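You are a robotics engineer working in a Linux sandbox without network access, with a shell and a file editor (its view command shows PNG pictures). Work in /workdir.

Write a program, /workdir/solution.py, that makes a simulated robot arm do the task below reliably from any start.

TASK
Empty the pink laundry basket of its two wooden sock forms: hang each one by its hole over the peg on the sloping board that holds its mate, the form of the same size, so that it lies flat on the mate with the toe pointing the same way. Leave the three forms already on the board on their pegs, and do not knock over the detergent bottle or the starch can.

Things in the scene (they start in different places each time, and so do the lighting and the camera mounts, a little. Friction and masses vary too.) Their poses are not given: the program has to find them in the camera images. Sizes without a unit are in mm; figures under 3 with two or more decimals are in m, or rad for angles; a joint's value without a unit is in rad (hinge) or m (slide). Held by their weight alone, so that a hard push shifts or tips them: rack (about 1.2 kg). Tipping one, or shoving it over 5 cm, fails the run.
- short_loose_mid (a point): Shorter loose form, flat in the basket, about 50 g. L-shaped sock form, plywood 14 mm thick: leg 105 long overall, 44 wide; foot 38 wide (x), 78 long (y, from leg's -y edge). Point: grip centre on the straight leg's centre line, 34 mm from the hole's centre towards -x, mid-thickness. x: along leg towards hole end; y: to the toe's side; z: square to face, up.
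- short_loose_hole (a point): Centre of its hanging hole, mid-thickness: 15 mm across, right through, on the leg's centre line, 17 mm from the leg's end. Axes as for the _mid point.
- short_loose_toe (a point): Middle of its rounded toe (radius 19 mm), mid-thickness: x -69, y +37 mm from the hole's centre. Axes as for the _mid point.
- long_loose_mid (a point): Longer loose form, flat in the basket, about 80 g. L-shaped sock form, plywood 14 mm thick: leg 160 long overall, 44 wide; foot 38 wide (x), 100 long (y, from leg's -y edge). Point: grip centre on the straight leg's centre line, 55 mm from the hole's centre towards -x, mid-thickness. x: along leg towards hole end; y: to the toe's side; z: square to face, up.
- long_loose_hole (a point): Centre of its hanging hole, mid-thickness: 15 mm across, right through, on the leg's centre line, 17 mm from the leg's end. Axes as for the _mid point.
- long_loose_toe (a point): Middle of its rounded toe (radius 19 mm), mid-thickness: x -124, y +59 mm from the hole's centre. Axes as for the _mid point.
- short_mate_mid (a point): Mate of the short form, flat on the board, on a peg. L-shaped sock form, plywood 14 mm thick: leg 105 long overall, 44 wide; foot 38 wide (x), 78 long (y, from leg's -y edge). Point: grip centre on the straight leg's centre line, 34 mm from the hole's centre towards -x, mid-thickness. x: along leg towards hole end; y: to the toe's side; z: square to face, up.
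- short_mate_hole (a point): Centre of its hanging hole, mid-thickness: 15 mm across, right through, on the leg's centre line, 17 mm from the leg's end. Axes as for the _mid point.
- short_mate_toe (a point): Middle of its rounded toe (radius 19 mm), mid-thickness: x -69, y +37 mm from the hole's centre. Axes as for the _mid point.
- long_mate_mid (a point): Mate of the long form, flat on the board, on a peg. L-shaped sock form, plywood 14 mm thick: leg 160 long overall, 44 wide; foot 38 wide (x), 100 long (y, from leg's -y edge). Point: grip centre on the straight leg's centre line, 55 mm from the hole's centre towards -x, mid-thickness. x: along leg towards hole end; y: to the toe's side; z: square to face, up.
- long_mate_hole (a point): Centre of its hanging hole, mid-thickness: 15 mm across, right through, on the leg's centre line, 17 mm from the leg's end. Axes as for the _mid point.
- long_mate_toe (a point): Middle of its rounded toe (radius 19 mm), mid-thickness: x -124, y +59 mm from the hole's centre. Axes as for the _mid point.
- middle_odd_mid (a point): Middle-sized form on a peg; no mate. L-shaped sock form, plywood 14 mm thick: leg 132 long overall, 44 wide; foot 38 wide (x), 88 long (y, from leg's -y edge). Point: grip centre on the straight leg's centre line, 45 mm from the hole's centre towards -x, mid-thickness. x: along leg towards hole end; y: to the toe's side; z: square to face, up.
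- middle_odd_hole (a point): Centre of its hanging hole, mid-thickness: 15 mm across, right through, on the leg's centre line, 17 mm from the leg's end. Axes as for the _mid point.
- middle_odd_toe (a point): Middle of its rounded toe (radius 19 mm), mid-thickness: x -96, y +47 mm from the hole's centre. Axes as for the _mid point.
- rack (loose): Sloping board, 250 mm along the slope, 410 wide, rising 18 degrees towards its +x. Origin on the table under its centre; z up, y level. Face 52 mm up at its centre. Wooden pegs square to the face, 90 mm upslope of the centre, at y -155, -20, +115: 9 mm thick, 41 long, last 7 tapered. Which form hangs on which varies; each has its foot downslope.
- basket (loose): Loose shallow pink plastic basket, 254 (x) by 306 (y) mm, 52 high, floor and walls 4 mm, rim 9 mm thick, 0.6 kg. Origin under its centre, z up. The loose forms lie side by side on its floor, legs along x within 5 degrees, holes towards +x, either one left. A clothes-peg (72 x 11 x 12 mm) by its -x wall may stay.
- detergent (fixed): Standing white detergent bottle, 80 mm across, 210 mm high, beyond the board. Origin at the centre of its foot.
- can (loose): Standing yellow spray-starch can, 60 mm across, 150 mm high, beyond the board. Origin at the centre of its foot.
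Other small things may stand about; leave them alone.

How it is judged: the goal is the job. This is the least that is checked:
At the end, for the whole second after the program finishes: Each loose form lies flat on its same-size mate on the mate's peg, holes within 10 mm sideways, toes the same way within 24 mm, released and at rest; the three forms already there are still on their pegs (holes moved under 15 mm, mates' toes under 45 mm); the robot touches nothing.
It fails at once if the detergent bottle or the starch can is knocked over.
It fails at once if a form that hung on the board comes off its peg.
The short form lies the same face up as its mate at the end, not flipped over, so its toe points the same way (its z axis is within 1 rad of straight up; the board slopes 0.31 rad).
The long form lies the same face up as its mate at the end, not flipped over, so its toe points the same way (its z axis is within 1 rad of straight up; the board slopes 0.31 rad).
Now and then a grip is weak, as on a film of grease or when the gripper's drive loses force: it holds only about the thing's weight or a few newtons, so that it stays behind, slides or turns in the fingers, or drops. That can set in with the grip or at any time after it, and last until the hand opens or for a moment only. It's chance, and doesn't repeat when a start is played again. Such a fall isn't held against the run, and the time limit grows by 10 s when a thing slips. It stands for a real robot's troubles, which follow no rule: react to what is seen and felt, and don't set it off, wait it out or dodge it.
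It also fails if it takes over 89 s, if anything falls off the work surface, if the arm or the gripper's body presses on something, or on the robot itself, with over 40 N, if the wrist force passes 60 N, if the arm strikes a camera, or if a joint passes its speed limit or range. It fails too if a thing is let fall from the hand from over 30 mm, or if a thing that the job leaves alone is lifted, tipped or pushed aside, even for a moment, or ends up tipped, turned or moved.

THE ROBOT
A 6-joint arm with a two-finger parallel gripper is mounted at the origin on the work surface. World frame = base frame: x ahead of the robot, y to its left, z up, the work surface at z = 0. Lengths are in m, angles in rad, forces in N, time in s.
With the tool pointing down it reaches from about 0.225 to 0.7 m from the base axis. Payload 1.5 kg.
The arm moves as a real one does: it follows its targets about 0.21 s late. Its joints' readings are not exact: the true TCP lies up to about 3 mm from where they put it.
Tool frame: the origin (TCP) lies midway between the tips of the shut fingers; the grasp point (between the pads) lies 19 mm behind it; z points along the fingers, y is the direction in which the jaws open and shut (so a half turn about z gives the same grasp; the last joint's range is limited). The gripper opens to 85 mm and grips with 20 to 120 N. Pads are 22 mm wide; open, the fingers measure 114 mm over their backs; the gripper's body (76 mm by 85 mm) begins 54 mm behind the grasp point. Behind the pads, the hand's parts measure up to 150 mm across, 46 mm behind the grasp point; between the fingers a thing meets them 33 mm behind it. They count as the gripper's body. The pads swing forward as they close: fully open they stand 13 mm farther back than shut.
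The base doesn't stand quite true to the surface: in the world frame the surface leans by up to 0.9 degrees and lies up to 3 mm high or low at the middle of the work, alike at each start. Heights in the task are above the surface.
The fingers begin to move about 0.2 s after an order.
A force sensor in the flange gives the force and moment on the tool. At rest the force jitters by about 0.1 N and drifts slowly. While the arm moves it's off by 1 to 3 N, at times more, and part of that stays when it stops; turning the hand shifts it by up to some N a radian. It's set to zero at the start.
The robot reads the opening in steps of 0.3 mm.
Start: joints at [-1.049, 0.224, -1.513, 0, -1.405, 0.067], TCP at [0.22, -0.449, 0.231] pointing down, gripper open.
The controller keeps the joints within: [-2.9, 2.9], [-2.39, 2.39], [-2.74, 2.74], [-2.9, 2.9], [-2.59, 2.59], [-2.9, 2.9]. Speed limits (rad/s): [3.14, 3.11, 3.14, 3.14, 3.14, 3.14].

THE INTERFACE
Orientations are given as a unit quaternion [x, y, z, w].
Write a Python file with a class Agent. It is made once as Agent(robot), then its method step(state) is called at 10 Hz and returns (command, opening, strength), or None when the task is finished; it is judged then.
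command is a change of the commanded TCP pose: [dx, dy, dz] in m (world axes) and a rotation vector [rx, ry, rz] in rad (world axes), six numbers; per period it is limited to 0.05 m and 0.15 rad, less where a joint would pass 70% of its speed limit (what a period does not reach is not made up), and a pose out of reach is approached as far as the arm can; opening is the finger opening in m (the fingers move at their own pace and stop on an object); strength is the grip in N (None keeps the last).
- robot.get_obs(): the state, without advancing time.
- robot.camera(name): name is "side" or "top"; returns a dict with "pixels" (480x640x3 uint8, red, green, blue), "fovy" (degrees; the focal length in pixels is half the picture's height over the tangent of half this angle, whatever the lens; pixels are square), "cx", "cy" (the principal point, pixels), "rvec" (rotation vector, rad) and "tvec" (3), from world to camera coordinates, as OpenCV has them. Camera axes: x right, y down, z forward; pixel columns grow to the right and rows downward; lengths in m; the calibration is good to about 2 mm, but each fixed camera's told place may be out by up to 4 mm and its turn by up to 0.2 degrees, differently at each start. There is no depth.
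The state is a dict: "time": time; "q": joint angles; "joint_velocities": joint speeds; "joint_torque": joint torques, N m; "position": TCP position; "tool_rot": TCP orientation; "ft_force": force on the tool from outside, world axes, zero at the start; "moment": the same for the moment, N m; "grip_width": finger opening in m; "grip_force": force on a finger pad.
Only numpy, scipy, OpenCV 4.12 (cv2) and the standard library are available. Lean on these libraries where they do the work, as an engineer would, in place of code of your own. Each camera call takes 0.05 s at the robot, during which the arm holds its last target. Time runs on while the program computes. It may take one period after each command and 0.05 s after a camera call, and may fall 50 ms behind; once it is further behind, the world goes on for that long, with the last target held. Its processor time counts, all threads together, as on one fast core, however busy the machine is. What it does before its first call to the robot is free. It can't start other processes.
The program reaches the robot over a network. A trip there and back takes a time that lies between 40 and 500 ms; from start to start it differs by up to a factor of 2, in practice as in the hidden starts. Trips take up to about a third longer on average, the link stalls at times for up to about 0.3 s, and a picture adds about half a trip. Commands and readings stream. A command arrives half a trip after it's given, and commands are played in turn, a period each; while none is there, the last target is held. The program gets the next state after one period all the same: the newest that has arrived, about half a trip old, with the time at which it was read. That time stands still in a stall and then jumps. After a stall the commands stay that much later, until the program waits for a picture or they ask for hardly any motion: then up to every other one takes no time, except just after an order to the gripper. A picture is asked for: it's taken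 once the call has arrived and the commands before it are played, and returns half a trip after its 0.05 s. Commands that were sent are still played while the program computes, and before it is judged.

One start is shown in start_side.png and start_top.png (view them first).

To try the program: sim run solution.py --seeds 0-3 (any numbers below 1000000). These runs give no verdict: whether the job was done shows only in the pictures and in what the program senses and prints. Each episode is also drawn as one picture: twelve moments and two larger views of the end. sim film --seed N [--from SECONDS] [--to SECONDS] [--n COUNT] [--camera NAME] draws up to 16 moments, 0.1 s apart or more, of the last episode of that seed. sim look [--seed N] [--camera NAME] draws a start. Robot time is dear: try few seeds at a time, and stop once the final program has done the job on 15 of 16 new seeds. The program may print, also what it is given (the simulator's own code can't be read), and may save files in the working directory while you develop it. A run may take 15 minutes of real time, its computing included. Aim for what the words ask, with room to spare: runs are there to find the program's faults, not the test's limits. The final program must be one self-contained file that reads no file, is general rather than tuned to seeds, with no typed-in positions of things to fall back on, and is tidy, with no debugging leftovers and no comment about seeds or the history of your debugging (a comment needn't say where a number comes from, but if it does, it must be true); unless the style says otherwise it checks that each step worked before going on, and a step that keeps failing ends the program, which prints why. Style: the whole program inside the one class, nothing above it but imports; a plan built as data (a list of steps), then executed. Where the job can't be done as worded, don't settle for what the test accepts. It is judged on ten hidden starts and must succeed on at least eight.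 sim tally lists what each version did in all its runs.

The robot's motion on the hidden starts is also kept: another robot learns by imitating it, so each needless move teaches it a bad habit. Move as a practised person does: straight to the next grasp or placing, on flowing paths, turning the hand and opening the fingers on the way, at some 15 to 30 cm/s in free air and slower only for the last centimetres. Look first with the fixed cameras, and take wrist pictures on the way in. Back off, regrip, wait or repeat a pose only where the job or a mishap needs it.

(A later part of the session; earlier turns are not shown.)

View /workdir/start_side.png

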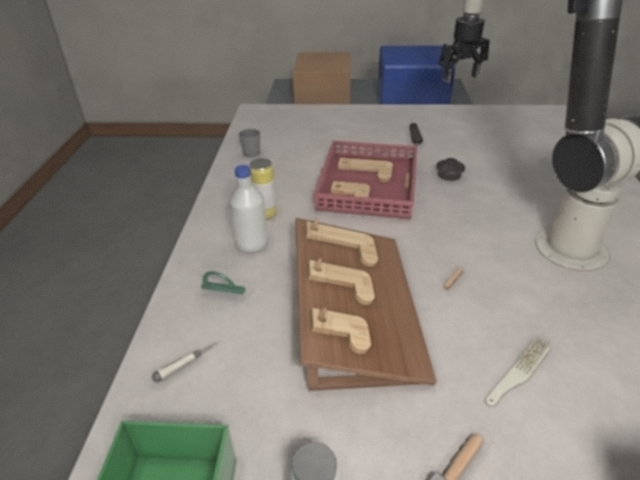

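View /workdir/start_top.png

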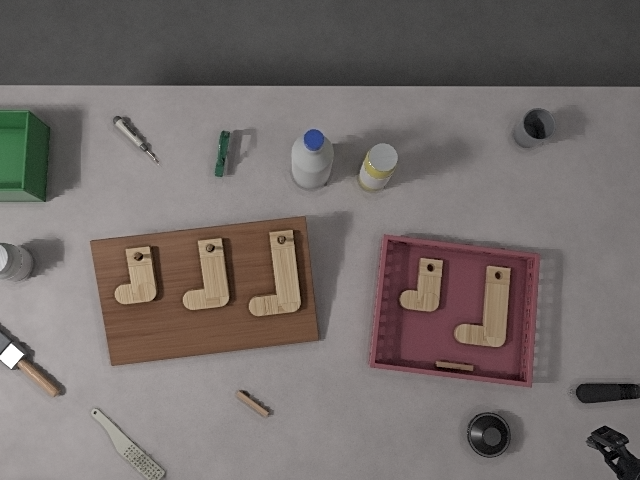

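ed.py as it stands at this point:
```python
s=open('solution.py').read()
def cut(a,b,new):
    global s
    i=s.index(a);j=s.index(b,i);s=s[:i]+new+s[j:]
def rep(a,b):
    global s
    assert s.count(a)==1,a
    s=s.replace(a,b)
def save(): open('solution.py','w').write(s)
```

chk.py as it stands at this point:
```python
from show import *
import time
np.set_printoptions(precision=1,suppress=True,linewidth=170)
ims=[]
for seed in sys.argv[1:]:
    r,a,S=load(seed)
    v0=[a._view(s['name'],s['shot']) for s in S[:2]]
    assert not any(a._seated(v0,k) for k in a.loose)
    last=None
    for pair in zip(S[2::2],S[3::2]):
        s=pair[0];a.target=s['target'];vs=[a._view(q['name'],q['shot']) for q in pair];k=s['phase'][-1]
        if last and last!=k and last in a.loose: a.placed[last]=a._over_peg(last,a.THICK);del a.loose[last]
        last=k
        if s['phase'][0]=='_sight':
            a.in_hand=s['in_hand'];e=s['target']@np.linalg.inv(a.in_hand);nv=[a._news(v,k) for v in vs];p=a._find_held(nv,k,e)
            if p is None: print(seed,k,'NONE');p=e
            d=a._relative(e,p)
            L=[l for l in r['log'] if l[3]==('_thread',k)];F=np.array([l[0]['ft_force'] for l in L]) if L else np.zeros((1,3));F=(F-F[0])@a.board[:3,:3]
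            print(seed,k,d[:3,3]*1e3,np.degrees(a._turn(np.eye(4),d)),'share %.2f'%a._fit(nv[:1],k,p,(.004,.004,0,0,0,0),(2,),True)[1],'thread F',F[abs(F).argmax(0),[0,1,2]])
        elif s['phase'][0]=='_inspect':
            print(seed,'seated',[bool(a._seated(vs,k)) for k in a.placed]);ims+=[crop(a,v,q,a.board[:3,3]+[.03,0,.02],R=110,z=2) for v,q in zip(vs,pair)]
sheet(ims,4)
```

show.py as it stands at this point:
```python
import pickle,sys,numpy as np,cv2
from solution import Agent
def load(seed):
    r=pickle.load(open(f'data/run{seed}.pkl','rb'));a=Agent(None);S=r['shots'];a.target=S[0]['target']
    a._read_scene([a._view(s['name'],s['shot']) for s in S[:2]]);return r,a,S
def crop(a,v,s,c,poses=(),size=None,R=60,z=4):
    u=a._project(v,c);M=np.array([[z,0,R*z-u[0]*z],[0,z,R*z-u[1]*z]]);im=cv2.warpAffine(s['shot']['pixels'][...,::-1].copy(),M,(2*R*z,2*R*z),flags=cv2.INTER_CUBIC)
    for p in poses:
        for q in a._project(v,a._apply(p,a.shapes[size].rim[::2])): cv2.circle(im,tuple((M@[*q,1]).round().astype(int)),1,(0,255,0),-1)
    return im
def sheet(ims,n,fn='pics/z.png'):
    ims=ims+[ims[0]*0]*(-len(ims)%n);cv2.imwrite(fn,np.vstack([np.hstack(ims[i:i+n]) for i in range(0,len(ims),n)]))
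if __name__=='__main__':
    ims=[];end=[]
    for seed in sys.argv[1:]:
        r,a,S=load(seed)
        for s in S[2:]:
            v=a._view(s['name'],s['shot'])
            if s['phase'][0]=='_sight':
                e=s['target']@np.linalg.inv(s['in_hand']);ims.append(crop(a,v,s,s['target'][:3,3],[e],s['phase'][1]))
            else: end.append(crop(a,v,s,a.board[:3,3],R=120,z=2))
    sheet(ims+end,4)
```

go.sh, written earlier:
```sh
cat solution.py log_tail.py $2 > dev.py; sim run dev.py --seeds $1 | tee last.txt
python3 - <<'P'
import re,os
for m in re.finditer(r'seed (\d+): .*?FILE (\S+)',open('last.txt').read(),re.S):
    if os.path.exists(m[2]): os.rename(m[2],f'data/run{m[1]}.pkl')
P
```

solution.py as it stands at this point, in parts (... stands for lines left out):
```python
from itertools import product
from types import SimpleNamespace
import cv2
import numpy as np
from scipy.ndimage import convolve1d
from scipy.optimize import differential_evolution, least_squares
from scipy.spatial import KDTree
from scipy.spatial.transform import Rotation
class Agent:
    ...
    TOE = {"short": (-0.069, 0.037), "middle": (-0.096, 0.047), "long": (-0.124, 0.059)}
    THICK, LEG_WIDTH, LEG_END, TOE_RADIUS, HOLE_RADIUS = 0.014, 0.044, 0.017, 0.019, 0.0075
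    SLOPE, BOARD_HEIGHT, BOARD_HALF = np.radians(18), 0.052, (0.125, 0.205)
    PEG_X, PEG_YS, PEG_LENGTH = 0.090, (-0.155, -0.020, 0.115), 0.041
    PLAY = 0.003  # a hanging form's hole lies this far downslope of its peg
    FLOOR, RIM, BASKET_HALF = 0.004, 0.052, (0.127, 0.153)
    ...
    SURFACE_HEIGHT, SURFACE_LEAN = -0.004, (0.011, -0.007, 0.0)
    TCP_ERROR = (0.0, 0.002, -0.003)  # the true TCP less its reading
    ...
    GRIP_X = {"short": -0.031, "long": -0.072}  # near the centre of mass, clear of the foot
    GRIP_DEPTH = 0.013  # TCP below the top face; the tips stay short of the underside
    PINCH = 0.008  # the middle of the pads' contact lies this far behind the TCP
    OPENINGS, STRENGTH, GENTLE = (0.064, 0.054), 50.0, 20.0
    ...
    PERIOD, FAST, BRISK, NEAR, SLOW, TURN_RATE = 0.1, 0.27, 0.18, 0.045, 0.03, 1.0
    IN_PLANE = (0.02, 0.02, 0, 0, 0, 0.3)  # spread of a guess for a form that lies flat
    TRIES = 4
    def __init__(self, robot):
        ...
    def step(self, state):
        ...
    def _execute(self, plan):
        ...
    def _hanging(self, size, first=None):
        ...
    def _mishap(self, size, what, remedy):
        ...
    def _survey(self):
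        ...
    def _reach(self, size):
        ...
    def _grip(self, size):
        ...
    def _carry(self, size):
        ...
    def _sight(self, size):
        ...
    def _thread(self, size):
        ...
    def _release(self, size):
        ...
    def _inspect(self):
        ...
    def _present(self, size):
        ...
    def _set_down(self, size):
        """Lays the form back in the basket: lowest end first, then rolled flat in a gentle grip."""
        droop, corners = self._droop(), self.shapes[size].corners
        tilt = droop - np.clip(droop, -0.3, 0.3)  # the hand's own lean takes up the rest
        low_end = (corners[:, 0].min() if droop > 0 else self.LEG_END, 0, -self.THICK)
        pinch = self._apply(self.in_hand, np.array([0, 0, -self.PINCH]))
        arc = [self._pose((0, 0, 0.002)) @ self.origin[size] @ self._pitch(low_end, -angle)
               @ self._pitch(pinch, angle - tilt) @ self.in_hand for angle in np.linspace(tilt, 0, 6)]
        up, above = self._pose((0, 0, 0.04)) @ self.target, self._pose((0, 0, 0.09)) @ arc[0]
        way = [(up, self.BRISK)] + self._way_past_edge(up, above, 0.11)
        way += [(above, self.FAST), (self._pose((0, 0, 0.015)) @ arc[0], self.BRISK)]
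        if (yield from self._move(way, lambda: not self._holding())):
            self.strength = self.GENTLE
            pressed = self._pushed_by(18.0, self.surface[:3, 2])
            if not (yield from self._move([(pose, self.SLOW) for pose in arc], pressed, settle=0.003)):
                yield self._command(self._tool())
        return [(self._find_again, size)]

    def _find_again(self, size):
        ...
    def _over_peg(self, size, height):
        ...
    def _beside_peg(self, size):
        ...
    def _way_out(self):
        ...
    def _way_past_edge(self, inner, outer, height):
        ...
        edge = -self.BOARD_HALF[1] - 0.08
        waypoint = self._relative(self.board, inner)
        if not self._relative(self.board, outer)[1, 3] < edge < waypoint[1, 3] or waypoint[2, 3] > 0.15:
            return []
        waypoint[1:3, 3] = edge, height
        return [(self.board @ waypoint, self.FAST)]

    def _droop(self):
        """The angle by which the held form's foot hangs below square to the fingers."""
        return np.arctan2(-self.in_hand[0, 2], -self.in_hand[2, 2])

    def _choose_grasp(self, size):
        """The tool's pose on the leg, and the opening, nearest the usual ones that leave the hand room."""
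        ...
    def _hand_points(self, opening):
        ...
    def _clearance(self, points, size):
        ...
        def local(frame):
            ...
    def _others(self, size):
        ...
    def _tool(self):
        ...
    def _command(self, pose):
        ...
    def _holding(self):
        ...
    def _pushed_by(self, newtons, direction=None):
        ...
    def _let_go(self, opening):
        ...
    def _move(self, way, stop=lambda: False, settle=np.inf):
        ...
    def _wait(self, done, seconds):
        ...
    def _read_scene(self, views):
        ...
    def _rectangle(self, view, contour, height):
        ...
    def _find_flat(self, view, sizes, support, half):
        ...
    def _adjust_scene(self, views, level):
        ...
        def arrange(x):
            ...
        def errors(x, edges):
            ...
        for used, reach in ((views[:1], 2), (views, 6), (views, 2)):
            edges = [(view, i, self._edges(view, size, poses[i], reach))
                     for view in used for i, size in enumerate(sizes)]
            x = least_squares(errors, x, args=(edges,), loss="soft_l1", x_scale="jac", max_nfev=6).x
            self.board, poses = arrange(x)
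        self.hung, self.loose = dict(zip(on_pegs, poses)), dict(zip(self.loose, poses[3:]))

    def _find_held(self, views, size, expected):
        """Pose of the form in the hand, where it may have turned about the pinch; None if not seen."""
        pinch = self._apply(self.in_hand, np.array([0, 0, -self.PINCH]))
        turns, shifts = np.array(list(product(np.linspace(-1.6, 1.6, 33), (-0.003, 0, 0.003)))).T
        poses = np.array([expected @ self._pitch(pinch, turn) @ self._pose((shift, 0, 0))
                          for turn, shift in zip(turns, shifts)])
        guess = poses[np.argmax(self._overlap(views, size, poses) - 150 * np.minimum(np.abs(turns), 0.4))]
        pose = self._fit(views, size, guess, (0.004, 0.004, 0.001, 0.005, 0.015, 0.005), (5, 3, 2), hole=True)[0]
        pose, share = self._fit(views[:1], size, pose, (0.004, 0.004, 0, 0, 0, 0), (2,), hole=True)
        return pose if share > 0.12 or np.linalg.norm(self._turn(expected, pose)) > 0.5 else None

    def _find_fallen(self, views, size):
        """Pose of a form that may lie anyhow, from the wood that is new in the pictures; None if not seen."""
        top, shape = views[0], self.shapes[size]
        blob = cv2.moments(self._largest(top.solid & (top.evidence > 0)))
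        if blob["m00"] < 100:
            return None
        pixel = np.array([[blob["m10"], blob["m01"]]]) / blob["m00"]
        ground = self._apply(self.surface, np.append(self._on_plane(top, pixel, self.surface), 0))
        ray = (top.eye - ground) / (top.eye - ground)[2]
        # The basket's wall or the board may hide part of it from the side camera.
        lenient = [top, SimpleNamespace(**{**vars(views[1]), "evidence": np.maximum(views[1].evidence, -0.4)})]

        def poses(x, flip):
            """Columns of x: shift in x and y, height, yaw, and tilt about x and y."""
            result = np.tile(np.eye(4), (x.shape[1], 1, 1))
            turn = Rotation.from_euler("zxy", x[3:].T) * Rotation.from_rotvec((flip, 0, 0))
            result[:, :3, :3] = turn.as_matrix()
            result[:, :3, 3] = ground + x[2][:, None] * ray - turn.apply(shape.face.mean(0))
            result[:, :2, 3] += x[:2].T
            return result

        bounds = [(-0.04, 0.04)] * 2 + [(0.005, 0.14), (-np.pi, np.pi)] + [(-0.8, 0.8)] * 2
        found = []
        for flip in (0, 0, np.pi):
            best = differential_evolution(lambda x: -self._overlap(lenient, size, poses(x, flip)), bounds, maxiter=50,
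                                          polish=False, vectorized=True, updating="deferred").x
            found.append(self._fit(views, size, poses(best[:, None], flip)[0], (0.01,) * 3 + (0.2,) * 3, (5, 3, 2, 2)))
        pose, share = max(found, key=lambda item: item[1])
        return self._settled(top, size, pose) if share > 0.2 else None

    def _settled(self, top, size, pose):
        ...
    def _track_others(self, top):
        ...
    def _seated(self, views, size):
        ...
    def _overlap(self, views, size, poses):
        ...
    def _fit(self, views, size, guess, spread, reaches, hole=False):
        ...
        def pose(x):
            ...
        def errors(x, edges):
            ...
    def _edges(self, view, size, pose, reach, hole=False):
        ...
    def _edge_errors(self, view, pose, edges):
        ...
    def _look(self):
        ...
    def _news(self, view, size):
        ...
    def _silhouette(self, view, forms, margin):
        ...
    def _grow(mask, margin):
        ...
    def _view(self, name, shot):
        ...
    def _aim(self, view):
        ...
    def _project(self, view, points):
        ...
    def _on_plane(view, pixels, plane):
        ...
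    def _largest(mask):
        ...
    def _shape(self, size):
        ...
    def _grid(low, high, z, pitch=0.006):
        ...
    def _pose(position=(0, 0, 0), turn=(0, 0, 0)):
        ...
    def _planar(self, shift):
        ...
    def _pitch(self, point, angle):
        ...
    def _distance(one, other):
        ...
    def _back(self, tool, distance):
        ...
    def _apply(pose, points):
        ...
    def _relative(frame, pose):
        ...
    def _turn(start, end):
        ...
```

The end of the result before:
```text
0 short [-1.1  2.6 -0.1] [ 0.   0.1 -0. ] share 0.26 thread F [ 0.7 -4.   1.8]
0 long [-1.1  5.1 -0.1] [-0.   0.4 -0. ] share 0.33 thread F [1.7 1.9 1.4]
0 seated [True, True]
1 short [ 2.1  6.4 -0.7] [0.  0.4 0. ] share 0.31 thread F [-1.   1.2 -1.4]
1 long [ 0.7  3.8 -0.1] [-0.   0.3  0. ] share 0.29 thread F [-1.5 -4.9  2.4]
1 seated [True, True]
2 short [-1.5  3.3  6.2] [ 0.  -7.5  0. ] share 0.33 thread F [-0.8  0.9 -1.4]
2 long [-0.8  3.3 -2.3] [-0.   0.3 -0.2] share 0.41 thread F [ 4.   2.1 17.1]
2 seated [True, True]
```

```bash
cd /workdir; python3 - <<'E'
from ed import *
cut("    def _find_held","    def _find_fallen",'''    def _find_held(self, views, size, expected):
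        """Pose of the form in the hand, where it may have turned about the pinch; None if not seen."""
        def support(pose):
            return sum(view.evidence[self._silhouette(view, [(size, pose)], 0)].sum() for view in views)

        def refine(guess, pitch_spread):
            return self._fit(views, size, guess, (0.004, 0.004, 0.001, 0, pitch_spread, 0.005), (5, 2), hole=True)[0]

        pose = refine(expected, 0)
        centred = expected @ self._pose((0, self._relative(expected, pose)[1, 3], 0))
        turned = max((centred @ self._pitch(self._pinch(), turn) for turn in np.linspace(-1.6, 1.6, 33)), key=support)
        turned = refine(turned, 0.05)
        if support(turned) > support(pose) + 60:
            pose = turned
        pose, share = self._fit(views[:1], size, pose, (0.004, 0.004, 0, 0, 0, 0), (2,), hole=True)
        return pose if share > 0.12 or pose[2, 2] < 0.7 else None

''')
rep('''        pinch = self._apply(self.in_hand, np.array([0, 0, -self.PINCH]))
''','')
rep("self._pitch(pinch, angle - tilt)","self._pitch(self._pinch(), angle - tilt)")
rep('''    def _droop''','''    def _pinch(self):
        """The point of the held form about which it can turn in the fingers."""
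        return self._back(self.in_hand, self.PINCH)[:3, 3]

    def _droop''')
save()
E
python3 chk.py 0 1 2; python3 - <<'E'
from show import *
r,a,S=load(0);k='long';a.in_hand,_=a._choose_grasp(k);F=a.loose[k];T=F@a.in_hand
F2=F@a._pitch(a._pinch(),-.8);print('foot dz',a._apply(F2,np.array([-.14,0,0]))[2]-F[2,3]);a.in_hand=a._relative(F2,T);print(a._droop())
tilt=.5
for ang in (.5,0):
    t=a.origin[k]@a._pitch((-.143,0,-.014),-ang)@a._pitch(a._pinch(),ang-tilt)@a.in_hand;print(t[:3,2],t[:3,3],T[:3,3])
E
bash go.sh 3-8; python3 chk.py 3 4 5 6 7 8
```

View /workdir/pics/z.png

```text
0 short [-1.   2.9 -0.1] [ 0.  0. -0.] share 0.28 thread F [ 0.7 -4.   1.8]
0 long [-1.2  5.2  0.3] [-0.  0.  0.] share 0.33 thread F [1.7 1.9 1.4]
0 seated [True, True]
1 short [ 1.9  6.2 -0.3] [-0.  -0.   0.1] share 0.31 thread F [-1.   1.2 -1.4]
1 long [ 0.7  4.4 -0.4] [-0.  0. -0.] share 0.30 thread F [-1.5 -4.9  2.4]
1 seated [True, True]
2 short [-2.   3.8 -0.3] [ 0. -0. -0.] share 0.36 thread F [-0.8  0.9 -1.4]
2 long [-0.7  3.4 -2.2] [-0.  -0.  -0.1] share 0.40 thread F [ 4.   2.1 17.1]
2 seated [True, True]
foot dz -0.050785451343092404
0.8
[-0.27933802  0.08480766 -0.95644024] [ 0.51080443 -0.22423311  0.03540715] [ 0.52591426 -0.22773133  0.00217685]
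[-0.27933802  0.08480766 -0.95644024] [ 0.52362356 -0.22714087  0.00252464] [ 0.52591426 -0.22773133  0.00217685]
seed 3: stopped at 6.91 s: the program stopped with an error, or used up its computing time (6.91 s, 0.18 s of it while the program computed)
  peaks (forces smoothed over 0.04 s; joint_speed as a share of its limit): {'wrist_N': 16.0, 'joint_speed': 0.2}
  printed:
    Traceback (most recent call last):
      File "/workdir/dev.py", line 741, in step
        r=super().step(st);s.rec['log'].append((st,s.target,s.opening,s.phase))
      File "/workdir/dev.py", line 65, in step
        return next(self.commands, None)
      File "/workdir/dev.py", line 77, in _execute
        new = yield from (action(size) if size else action())
              ^^^^^^^^^^^^^^^^^^^^^^^^^^^^^^^^^^^^^^^^^^^^^^^
      File "/workdir/dev.py", line 748, in f
        s.phase=(n,)+tuple(x for x in a if isinstance(x,str));print('%s@%.1f'%(n[1:],s.state['time']),end=' ');return (yield from getattr(Base,n)(s,*a))
                                                                                                                       ^^^^^^^^^^^^^^^^^^^^^^^^^^^^^^^^
      File "/workdir/dev.py", line 150, in _sight
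        self.state = self.robot.get_obs()
                     ^^^^^^^^^^^^^^^^^^
    AttributeError: type object 'R' has no attribute 'get_obs'
    survey@0.0 reach@0.0 FILE /workdir/data/r321220082165.pkl
    grip@3.3 carry@3.8 sight@6.3 
seed 4: stopped at 7.50 s: the program stopped with an error, or used up its computing time (7.5 s, 0.17 s of it while the program computed)
  peaks (forces smoothed over 0.04 s; joint_speed as a share of its limit): {'wrist_N': 14.87, 'joint_speed': 0.27}
  printed:
    Traceback (most recent call last):
      File "/workdir/dev.py", line 741, in step
        r=super().step(st);s.rec['log'].append((st,s.target,s.opening,s.phase))
      File "/workdir/dev.py", line 65, in step
        return next(self.commands, None)
      File "/workdir/dev.py", line 77, in _execute
        new = yield from (action(size) if size else action())
              ^^^^^^^^^^^^^^^^^^^^^^^^^^^^^^^^^^^^^^^^^^^^^^^
      File "/workdir/dev.py", line 748, in f
        s.phase=(n,)+tuple(x for x in a if isinstance(x,str));print('%s@%.1f'%(n[1:],s.state['time']),end=' ');return (yield from getattr(Base,n)(s,*a))
                                                                                                                       ^^^^^^^^^^^^^^^^^^^^^^^^^^^^^^^^
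      File "/workdir/dev.py", line 150, in _sight
        self.state = self.robot.get_obs()
                     ^^^^^^^^^^^^^^^^^^
    AttributeError: type object 'R' has no attribute 'get_obs'
    survey@0.0 reach@0.0 FILE /workdir/data/r321215427372.pkl
    grip@3.5 carry@4.0 sight@7.0 
seed 5: stopped at 7.91 s: the program stopped with an error, or used up its computing time (7.91 s, 0.18 s of it while the program computed)
  peaks (forces smoothed over 0.04 s; joint_speed as a share of its limit): {'wrist_N': 16.63, 'joint_speed': 0.23}
  printed:
    Traceback (most recent call last):
      File "/workdir/dev.py", line 741, in step
        r=super().step(st);s.rec['log'].append((st,s.target,s.opening,s.phase))
      File "/workdir/dev.py", line 65, in step
        return next(self.commands, None)
      File "/workdir/dev.py", line 77, in _execute
        new = yield from (action(size) if size else action())
              ^^^^^^^^^^^^^^^^^^^^^^^^^^^^^^^^^^^^^^^^^^^^^^^
      File "/workdir/dev.py", line 748, in f
        s.phase=(n,)+tuple(x for x in a if isinstance(x,str));print('%s@%.1f'%(n[1:],s.state['time']),end=' ');return (yield from getattr(Base,n)(s,*a))
                                                                                                                       ^^^^^^^^^^^^^^^^^^^^^^^^^^^^^^^^
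      File "/workdir/dev.py", line 150, in _sight
        self.state = self.robot.get_obs()
                     ^^^^^^^^^^^^^^^^^^
    AttributeError: type object 'R' has no attribute 'get_obs'
    survey@0.0 reach@0.0 FILE /workdir/data/r321195861598.pkl
    grip@3.6 carry@4.2 sight@7.3 
seed 6: stopped at 7.60 s: the program stopped with an error, or used up its computing time (7.6 s, 0.18 s of it while the program computed)
  peaks (forces smoothed over 0.04 s; joint_speed as a share of its limit): {'wrist_N': 15.88, 'joint_speed': 0.23}
  printed:
    Traceback (most recent call last):
      File "/workdir/dev.py", line 741, in step
        r=super().step(st);s.rec['log'].append((st,s.target,s.opening,s.phase))
      File "/workdir/dev.py", line 65, in step
        return next(self.commands, None)
      File "/workdir/dev.py", line 77, in _execute
        new = yield from (action(size) if size else action())
              ^^^^^^^^^^^^^^^^^^^^^^^^^^^^^^^^^^^^^^^^^^^^^^^
      File "/workdir/dev.py", line 748, in f
        s.phase=(n,)+tuple(x for x in a if isinstance(x,str));print('%s@%.1f'%(n[1:],s.state['time']),end=' ');return (yield from getattr(Base,n)(s,*a))
                                                                                                                       ^^^^^^^^^^^^^^^^^^^^^^^^^^^^^^^^
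      File "/workdir/dev.py", line 150, in _sight
        self.state = self.robot.get_obs()
                     ^^^^^^^^^^^^^^^^^^
    AttributeError: type object 'R' has no attribute 'get_obs'
    survey@0.0 reach@0.0 FILE /workdir/data/r321401196965.pkl
    grip@3.5 carry@4.1 sight@7.1 
seed 7: stopped at 7.87 s: the program stopped with an error, or used up its computing time (7.87 s, 0.17 s of it while the program computed)
  peaks (forces smoothed over 0.04 s; joint_speed as a share of its limit): {'wrist_N': 16.99, 'joint_speed': 0.21}
  printed:
    Traceback (most recent call last):
      File "/workdir/dev.py", line 741, in step
        r=super().step(st);s.rec['log'].append((st,s.target,s.opening,s.phase))
      File "/workdir/dev.py", line 65, in step
        return next(self.commands, None)
      File "/workdir/dev.py", line 77, in _execute
        new = yield from (action(size) if size else action())
              ^^^^^^^^^^^^^^^^^^^^^^^^^^^^^^^^^^^^^^^^^^^^^^^
      File "/workdir/dev.py", line 748, in f
        s.phase=(n,)+tuple(x for x in a if isinstance(x,str));print('%s@%.1f'%(n[1:],s.state['time']),end=' ');return (yield from getattr(Base,n)(s,*a))
                                                                                                                       ^^^^^^^^^^^^^^^^^^^^^^^^^^^^^^^^
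      File "/workdir/dev.py", line 150, in _sight
        self.state = self.robot.get_obs()
                     ^^^^^^^^^^^^^^^^^^
    AttributeError: type object 'R' has no attribute 'get_obs'
    survey@0.0 reach@0.0 FILE /workdir/data/r336956031310.pkl
    grip@3.4 carry@3.9 sight@7.4 
seed 8: stopped at 8.00 s: the program stopped with an error, or used up its computing time (8.0 s, 0.17 s of it while the program computed)
  peaks (forces smoothed over 0.04 s; joint_speed as a share of its limit): {'wrist_N': 16.17, 'joint_speed': 0.22}
  printed:
    Traceback (most recent call last):
      File "/workdir/dev.py", line 741, in step
        r=super().step(st);s.rec['log'].append((st,s.target,s.opening,s.phase))
      File "/workdir/dev.py", line 65, in step
        return next(self.commands, None)
      File "/workdir/dev.py", line 77, in _execute
        new = yield from (action(size) if size else action())
              ^^^^^^^^^^^^^^^^^^^^^^^^^^^^^^^^^^^^^^^^^^^^^^^
      File "/workdir/dev.py", line 748, in f
        s.phase=(n,)+tuple(x for x in a if isinstance(x,str));print('%s@%.1f'%(n[1:],s.state['time']),end=' ');return (yield from getattr(Base,n)(s,*a))
                                                                                                                       ^^^^^^^^^^^^^^^^^^^^^^^^^^^^^^^^
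      File "/workdir/dev.py", line 150, in _sight
        self.state = self.robot.get_obs()
                     ^^^^^^^^^^^^^^^^^^
    AttributeError: type object 'R' has no attribute 'get_obs'
    survey@0.0 reach@0.0 FILE /workdir/data/r338740546027.pkl
    grip@3.6 carry@4.2 sight@7.4 
seed 3 drawn, picture: /workdir/pics/film_18_3.png
seed 4 drawn, picture: /workdir/pics/film_18_4.png
seed 5 drawn, picture: /workdir/pics/film_18_5.png
seed 6 drawn, picture: /workdir/pics/film_18_6.png
seed 7 drawn, picture: /workdir/pics/film_18_7.png
seed 8 drawn, picture: /workdir/pics/film_18_8.png
6 run
Traceback (most recent call last):
  File "/workdir/chk.py", line 22, in <module>
    sheet(ims,4)
    ~~~~~^^^^^^^
  File "/workdir/show.py", line 12, in sheet
    ims=ims+[ims[0]*0]*(-len(ims)%n);cv2.imwrite(fn,np.vstack([np.hstack(ims[i:i+n]) for i in range(0,len(ims),n)]))
             ~~~^^^
IndexError: list index out of range
```

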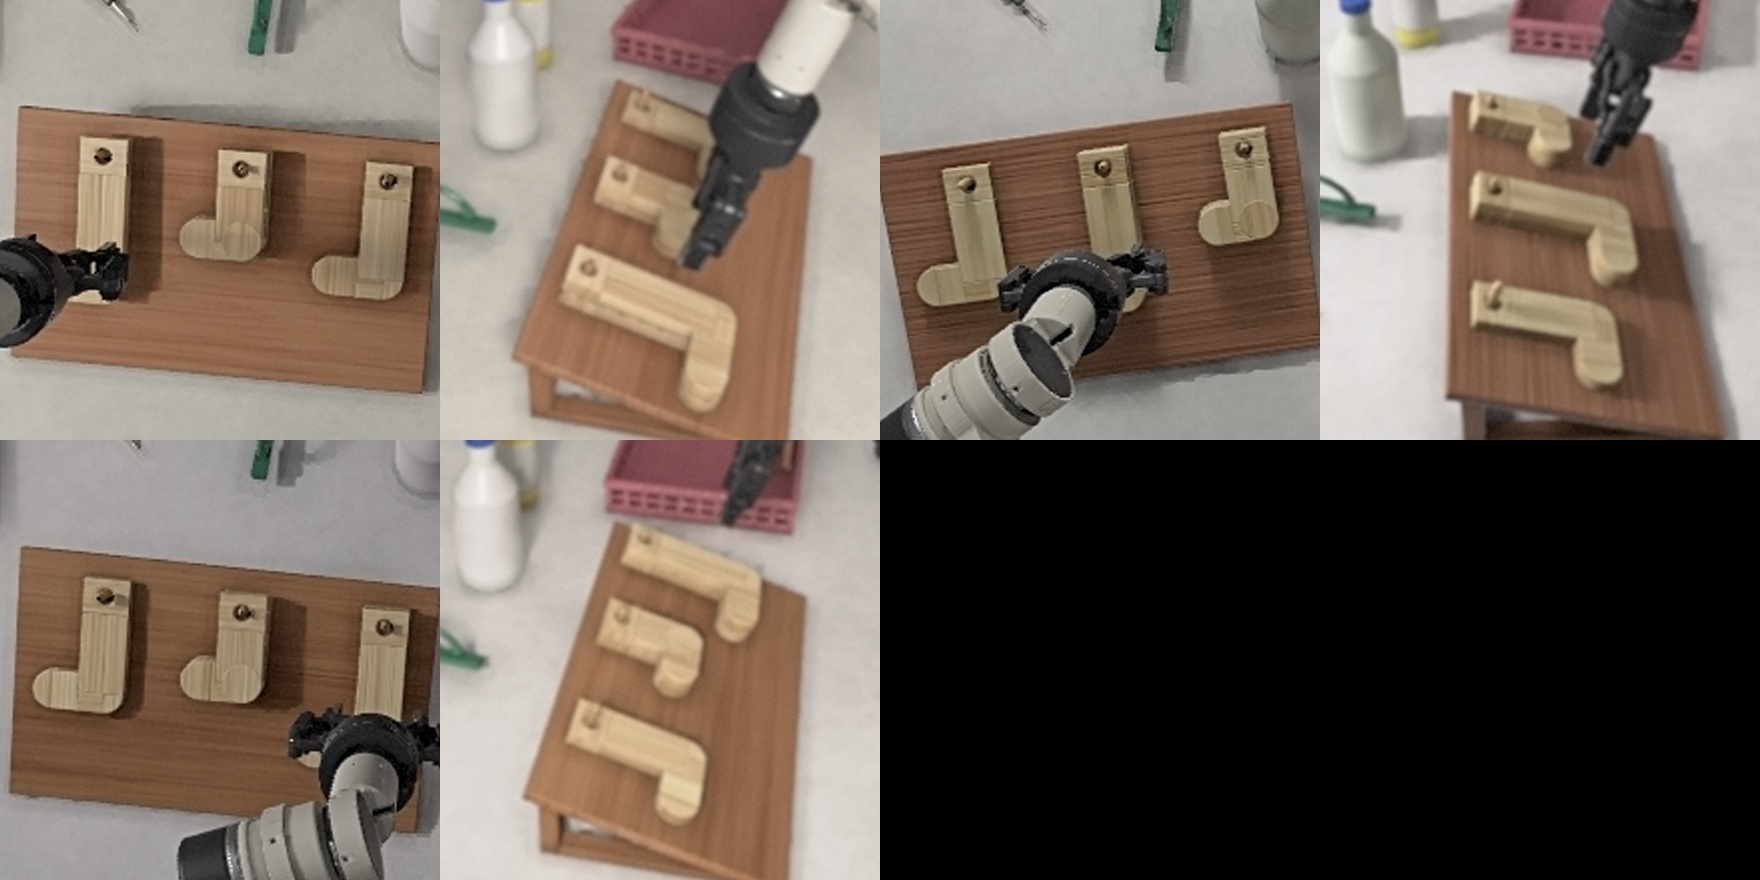

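```bash
cd /workdir; grep -q get_obs log_tail.py || sed -i 's/^        class R:/        class R:\n            get_obs=staticmethod(robot.get_obs)/' log_tail.py
python3 - <<'E'
from ed import *
cut("        tilt = droop -","        low_end","")
rep("angle - tilt) @ self.in_hand for angle in np.linspace(tilt, 0, 6)]","angle - droop) @ self.in_hand for angle in np.linspace(droop, 0, 6)]")
save()
E
bash go.sh 3; grep -q Done last.txt && bash go.sh 4-8; python3 chk.py 3 4 5 6 7 8
```

View /workdir/pics/z.png

```text
seed 3: ran (29.65 s, 0.65 s of it while the program computed)
  peaks (forces smoothed over 0.04 s; joint_speed as a share of its limit): {'wrist_N': 16.16, 'joint_speed': 0.31}
  printed:
    survey@0.0 reach@0.0 FILE /workdir/data/r550020448016.pkl
    grip@3.3 carry@3.8 sight@6.3 thread@6.8 release@8.9 reach@9.4 grip@12.5 carry@13.1 Mishap: the short form slipped out of the hand.
    find_again@13.8 reach@16.7 grip@20.2 carry@20.8 sight@23.9 thread@24.4 release@26.5 inspect@26.9 Done: both forms lie on their mates.
seed 3 drawn, picture: /workdir/pics/film_19_3.png
1 run
seed 4: ran (21.65 s, 0.17 s of it while the program computed)
  peaks (forces smoothed over 0.04 s; joint_speed as a share of its limit): {'wrist_N': 16.28, 'joint_speed': 0.28}
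  printed:
    survey@0.0 reach@0.0 FILE /workdir/data/r624206842258.pkl
    grip@3.5 carry@4.0 sight@7.0 thread@7.5 release@9.5 reach@9.9 grip@13.0 carry@13.4 sight@16.2 thread@16.7 release@18.7 inspect@19.1 Done: both forms lie on their mates.
seed 5: ran (37.78 s, 1.3 s of it while the program computed)
  peaks (forces smoothed over 0.04 s; joint_speed as a share of its limit): {'wrist_N': 20.16, 'joint_speed': 0.26}
  printed:
    survey@0.0 reach@0.0 FILE /workdir/data/r624045191373.pkl
    grip@3.5 carry@4.2 sight@7.3 thread@7.9 release@10.0 reach@10.4 grip@14.0 carry@14.5 Mishap: the long form slipped out of the hand.
    find_again@15.2 reach@17.7 grip@21.0 carry@21.5 Mishap: the long form slipped out of the hand.
    find_again@22.2 reach@24.7 grip@28.2 carry@28.8 sight@32.0 thread@32.6 release@34.7 inspect@35.1 Done: both forms lie on their mates.
seed 6: ran (21.7 s, 0.17 s of it while the program computed)
  peaks (forces smoothed over 0.04 s; joint_speed as a share of its limit): {'wrist_N': 19.62, 'joint_speed': 0.23}
  printed:
    survey@0.0 reach@0.0 FILE /workdir/data/r624105301016.pkl
    grip@3.5 carry@4.0 sight@7.0 thread@7.4 release@9.4 reach@9.8 grip@13.3 carry@13.9 sight@16.1 thread@16.5 release@18.5 inspect@18.9 Done: both forms lie on their mates.
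seed 7: ran (22.82 s, 0.23 s of it while the program computed)
  peaks (forces smoothed over 0.04 s; joint_speed as a share of its limit): {'wrist_N': 18.52, 'joint_speed': 0.22}
  printed:
    survey@0.0 reach@0.0 FILE /workdir/data/r624081659279.pkl
    grip@3.4 carry@3.9 sight@7.4 thread@7.8 release@10.0 reach@10.4 grip@14.6 carry@15.1 sight@17.4 thread@17.8 release@19.8 inspect@20.2 Done: both forms lie on their mates.
seed 8: ran (23.0 s, 0.22 s of it while the program computed)
  peaks (forces smoothed over 0.04 s; joint_speed as a share of its limit): {'wrist_N': 17.29, 'joint_speed': 0.25}
  printed:
    survey@0.0 reach@0.0 FILE /workdir/data/r668167831441.pkl
    grip@3.6 carry@4.2 sight@7.4 thread@7.9 release@10.0 reach@10.4 grip@14.2 carry@14.7 sight@17.0 thread@17.5 release@19.6 inspect@20.1 Done: both forms lie on their mates.
seed 4 drawn, picture: /workdir/pics/film_24_4.png
seed 5 drawn, picture: /workdir/pics/film_24_5.png
seed 6 drawn, picture: /workdir/pics/film_24_6.png
seed 7 drawn, picture: /workdir/pics/film_24_7.png
seed 8 drawn, picture: /workdir/pics/film_24_8.png
5 run
3 long [-0.6 -1.6 -0.1] [ 0.   0.  -0.3] share 0.42 thread F [-1.1 -1.1 -1.4]
3 short [-1.5 -0.2 -0. ] [ 0. -0. -0.] share 0.40 thread F [ 1.8 -1.  -1.5]
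3 seated [True, True]
4 short [ 0.  -2.2 -0.9] [-0.  0. -0.] share 0.25 thread F [-1.1  1.1 -1. ]
4 long [-0.5 -1.9 -0.7] [ 0.   0.  -0.2] share 0.39 thread F [1.9 1.7 1.4]
4 seated [True, True]
5 short [-0.1  1.2  0. ] [ 0. -0. -0.] share 0.34 thread F [1.  0.9 1.5]
5 long [-1.3  1.6 -0. ] [-0.   0.  -0.1] share 0.41 thread F [0.7 1.  1.4]
5 seated [True, True]
6 short [-1.1  2.1 -0. ] [-0.  0.  0.] share 0.31 thread F [ 1.  -1.   0.7]
6 long [-1.5  0.8 -0.9] [ 0.  0. -0.] share 0.37 thread F [-0.9 -1.5 -1. ]
6 seated [True, True]
7 short [-3.7  2.   0. ] [0. 0. 0.] share 0.32 thread F [-1.  -1.3 -0.9]
7 long [-1.1  1.  -1.4] [0.  0.  0.1] share 0.40 thread F [-1.1  1.4  1. ]
7 seated [True, True]
8 short [-1.  -2.9 -0.4] [ 0. -0. -0.] share 0.31 thread F [-1.1  1.6 -1.3]
8 long [-0.8 -2.9  5.4] [ 0.  -4.8 -0.4] share 0.37 thread F [0.9 1.  0.9]
8 seated [True, True]
```

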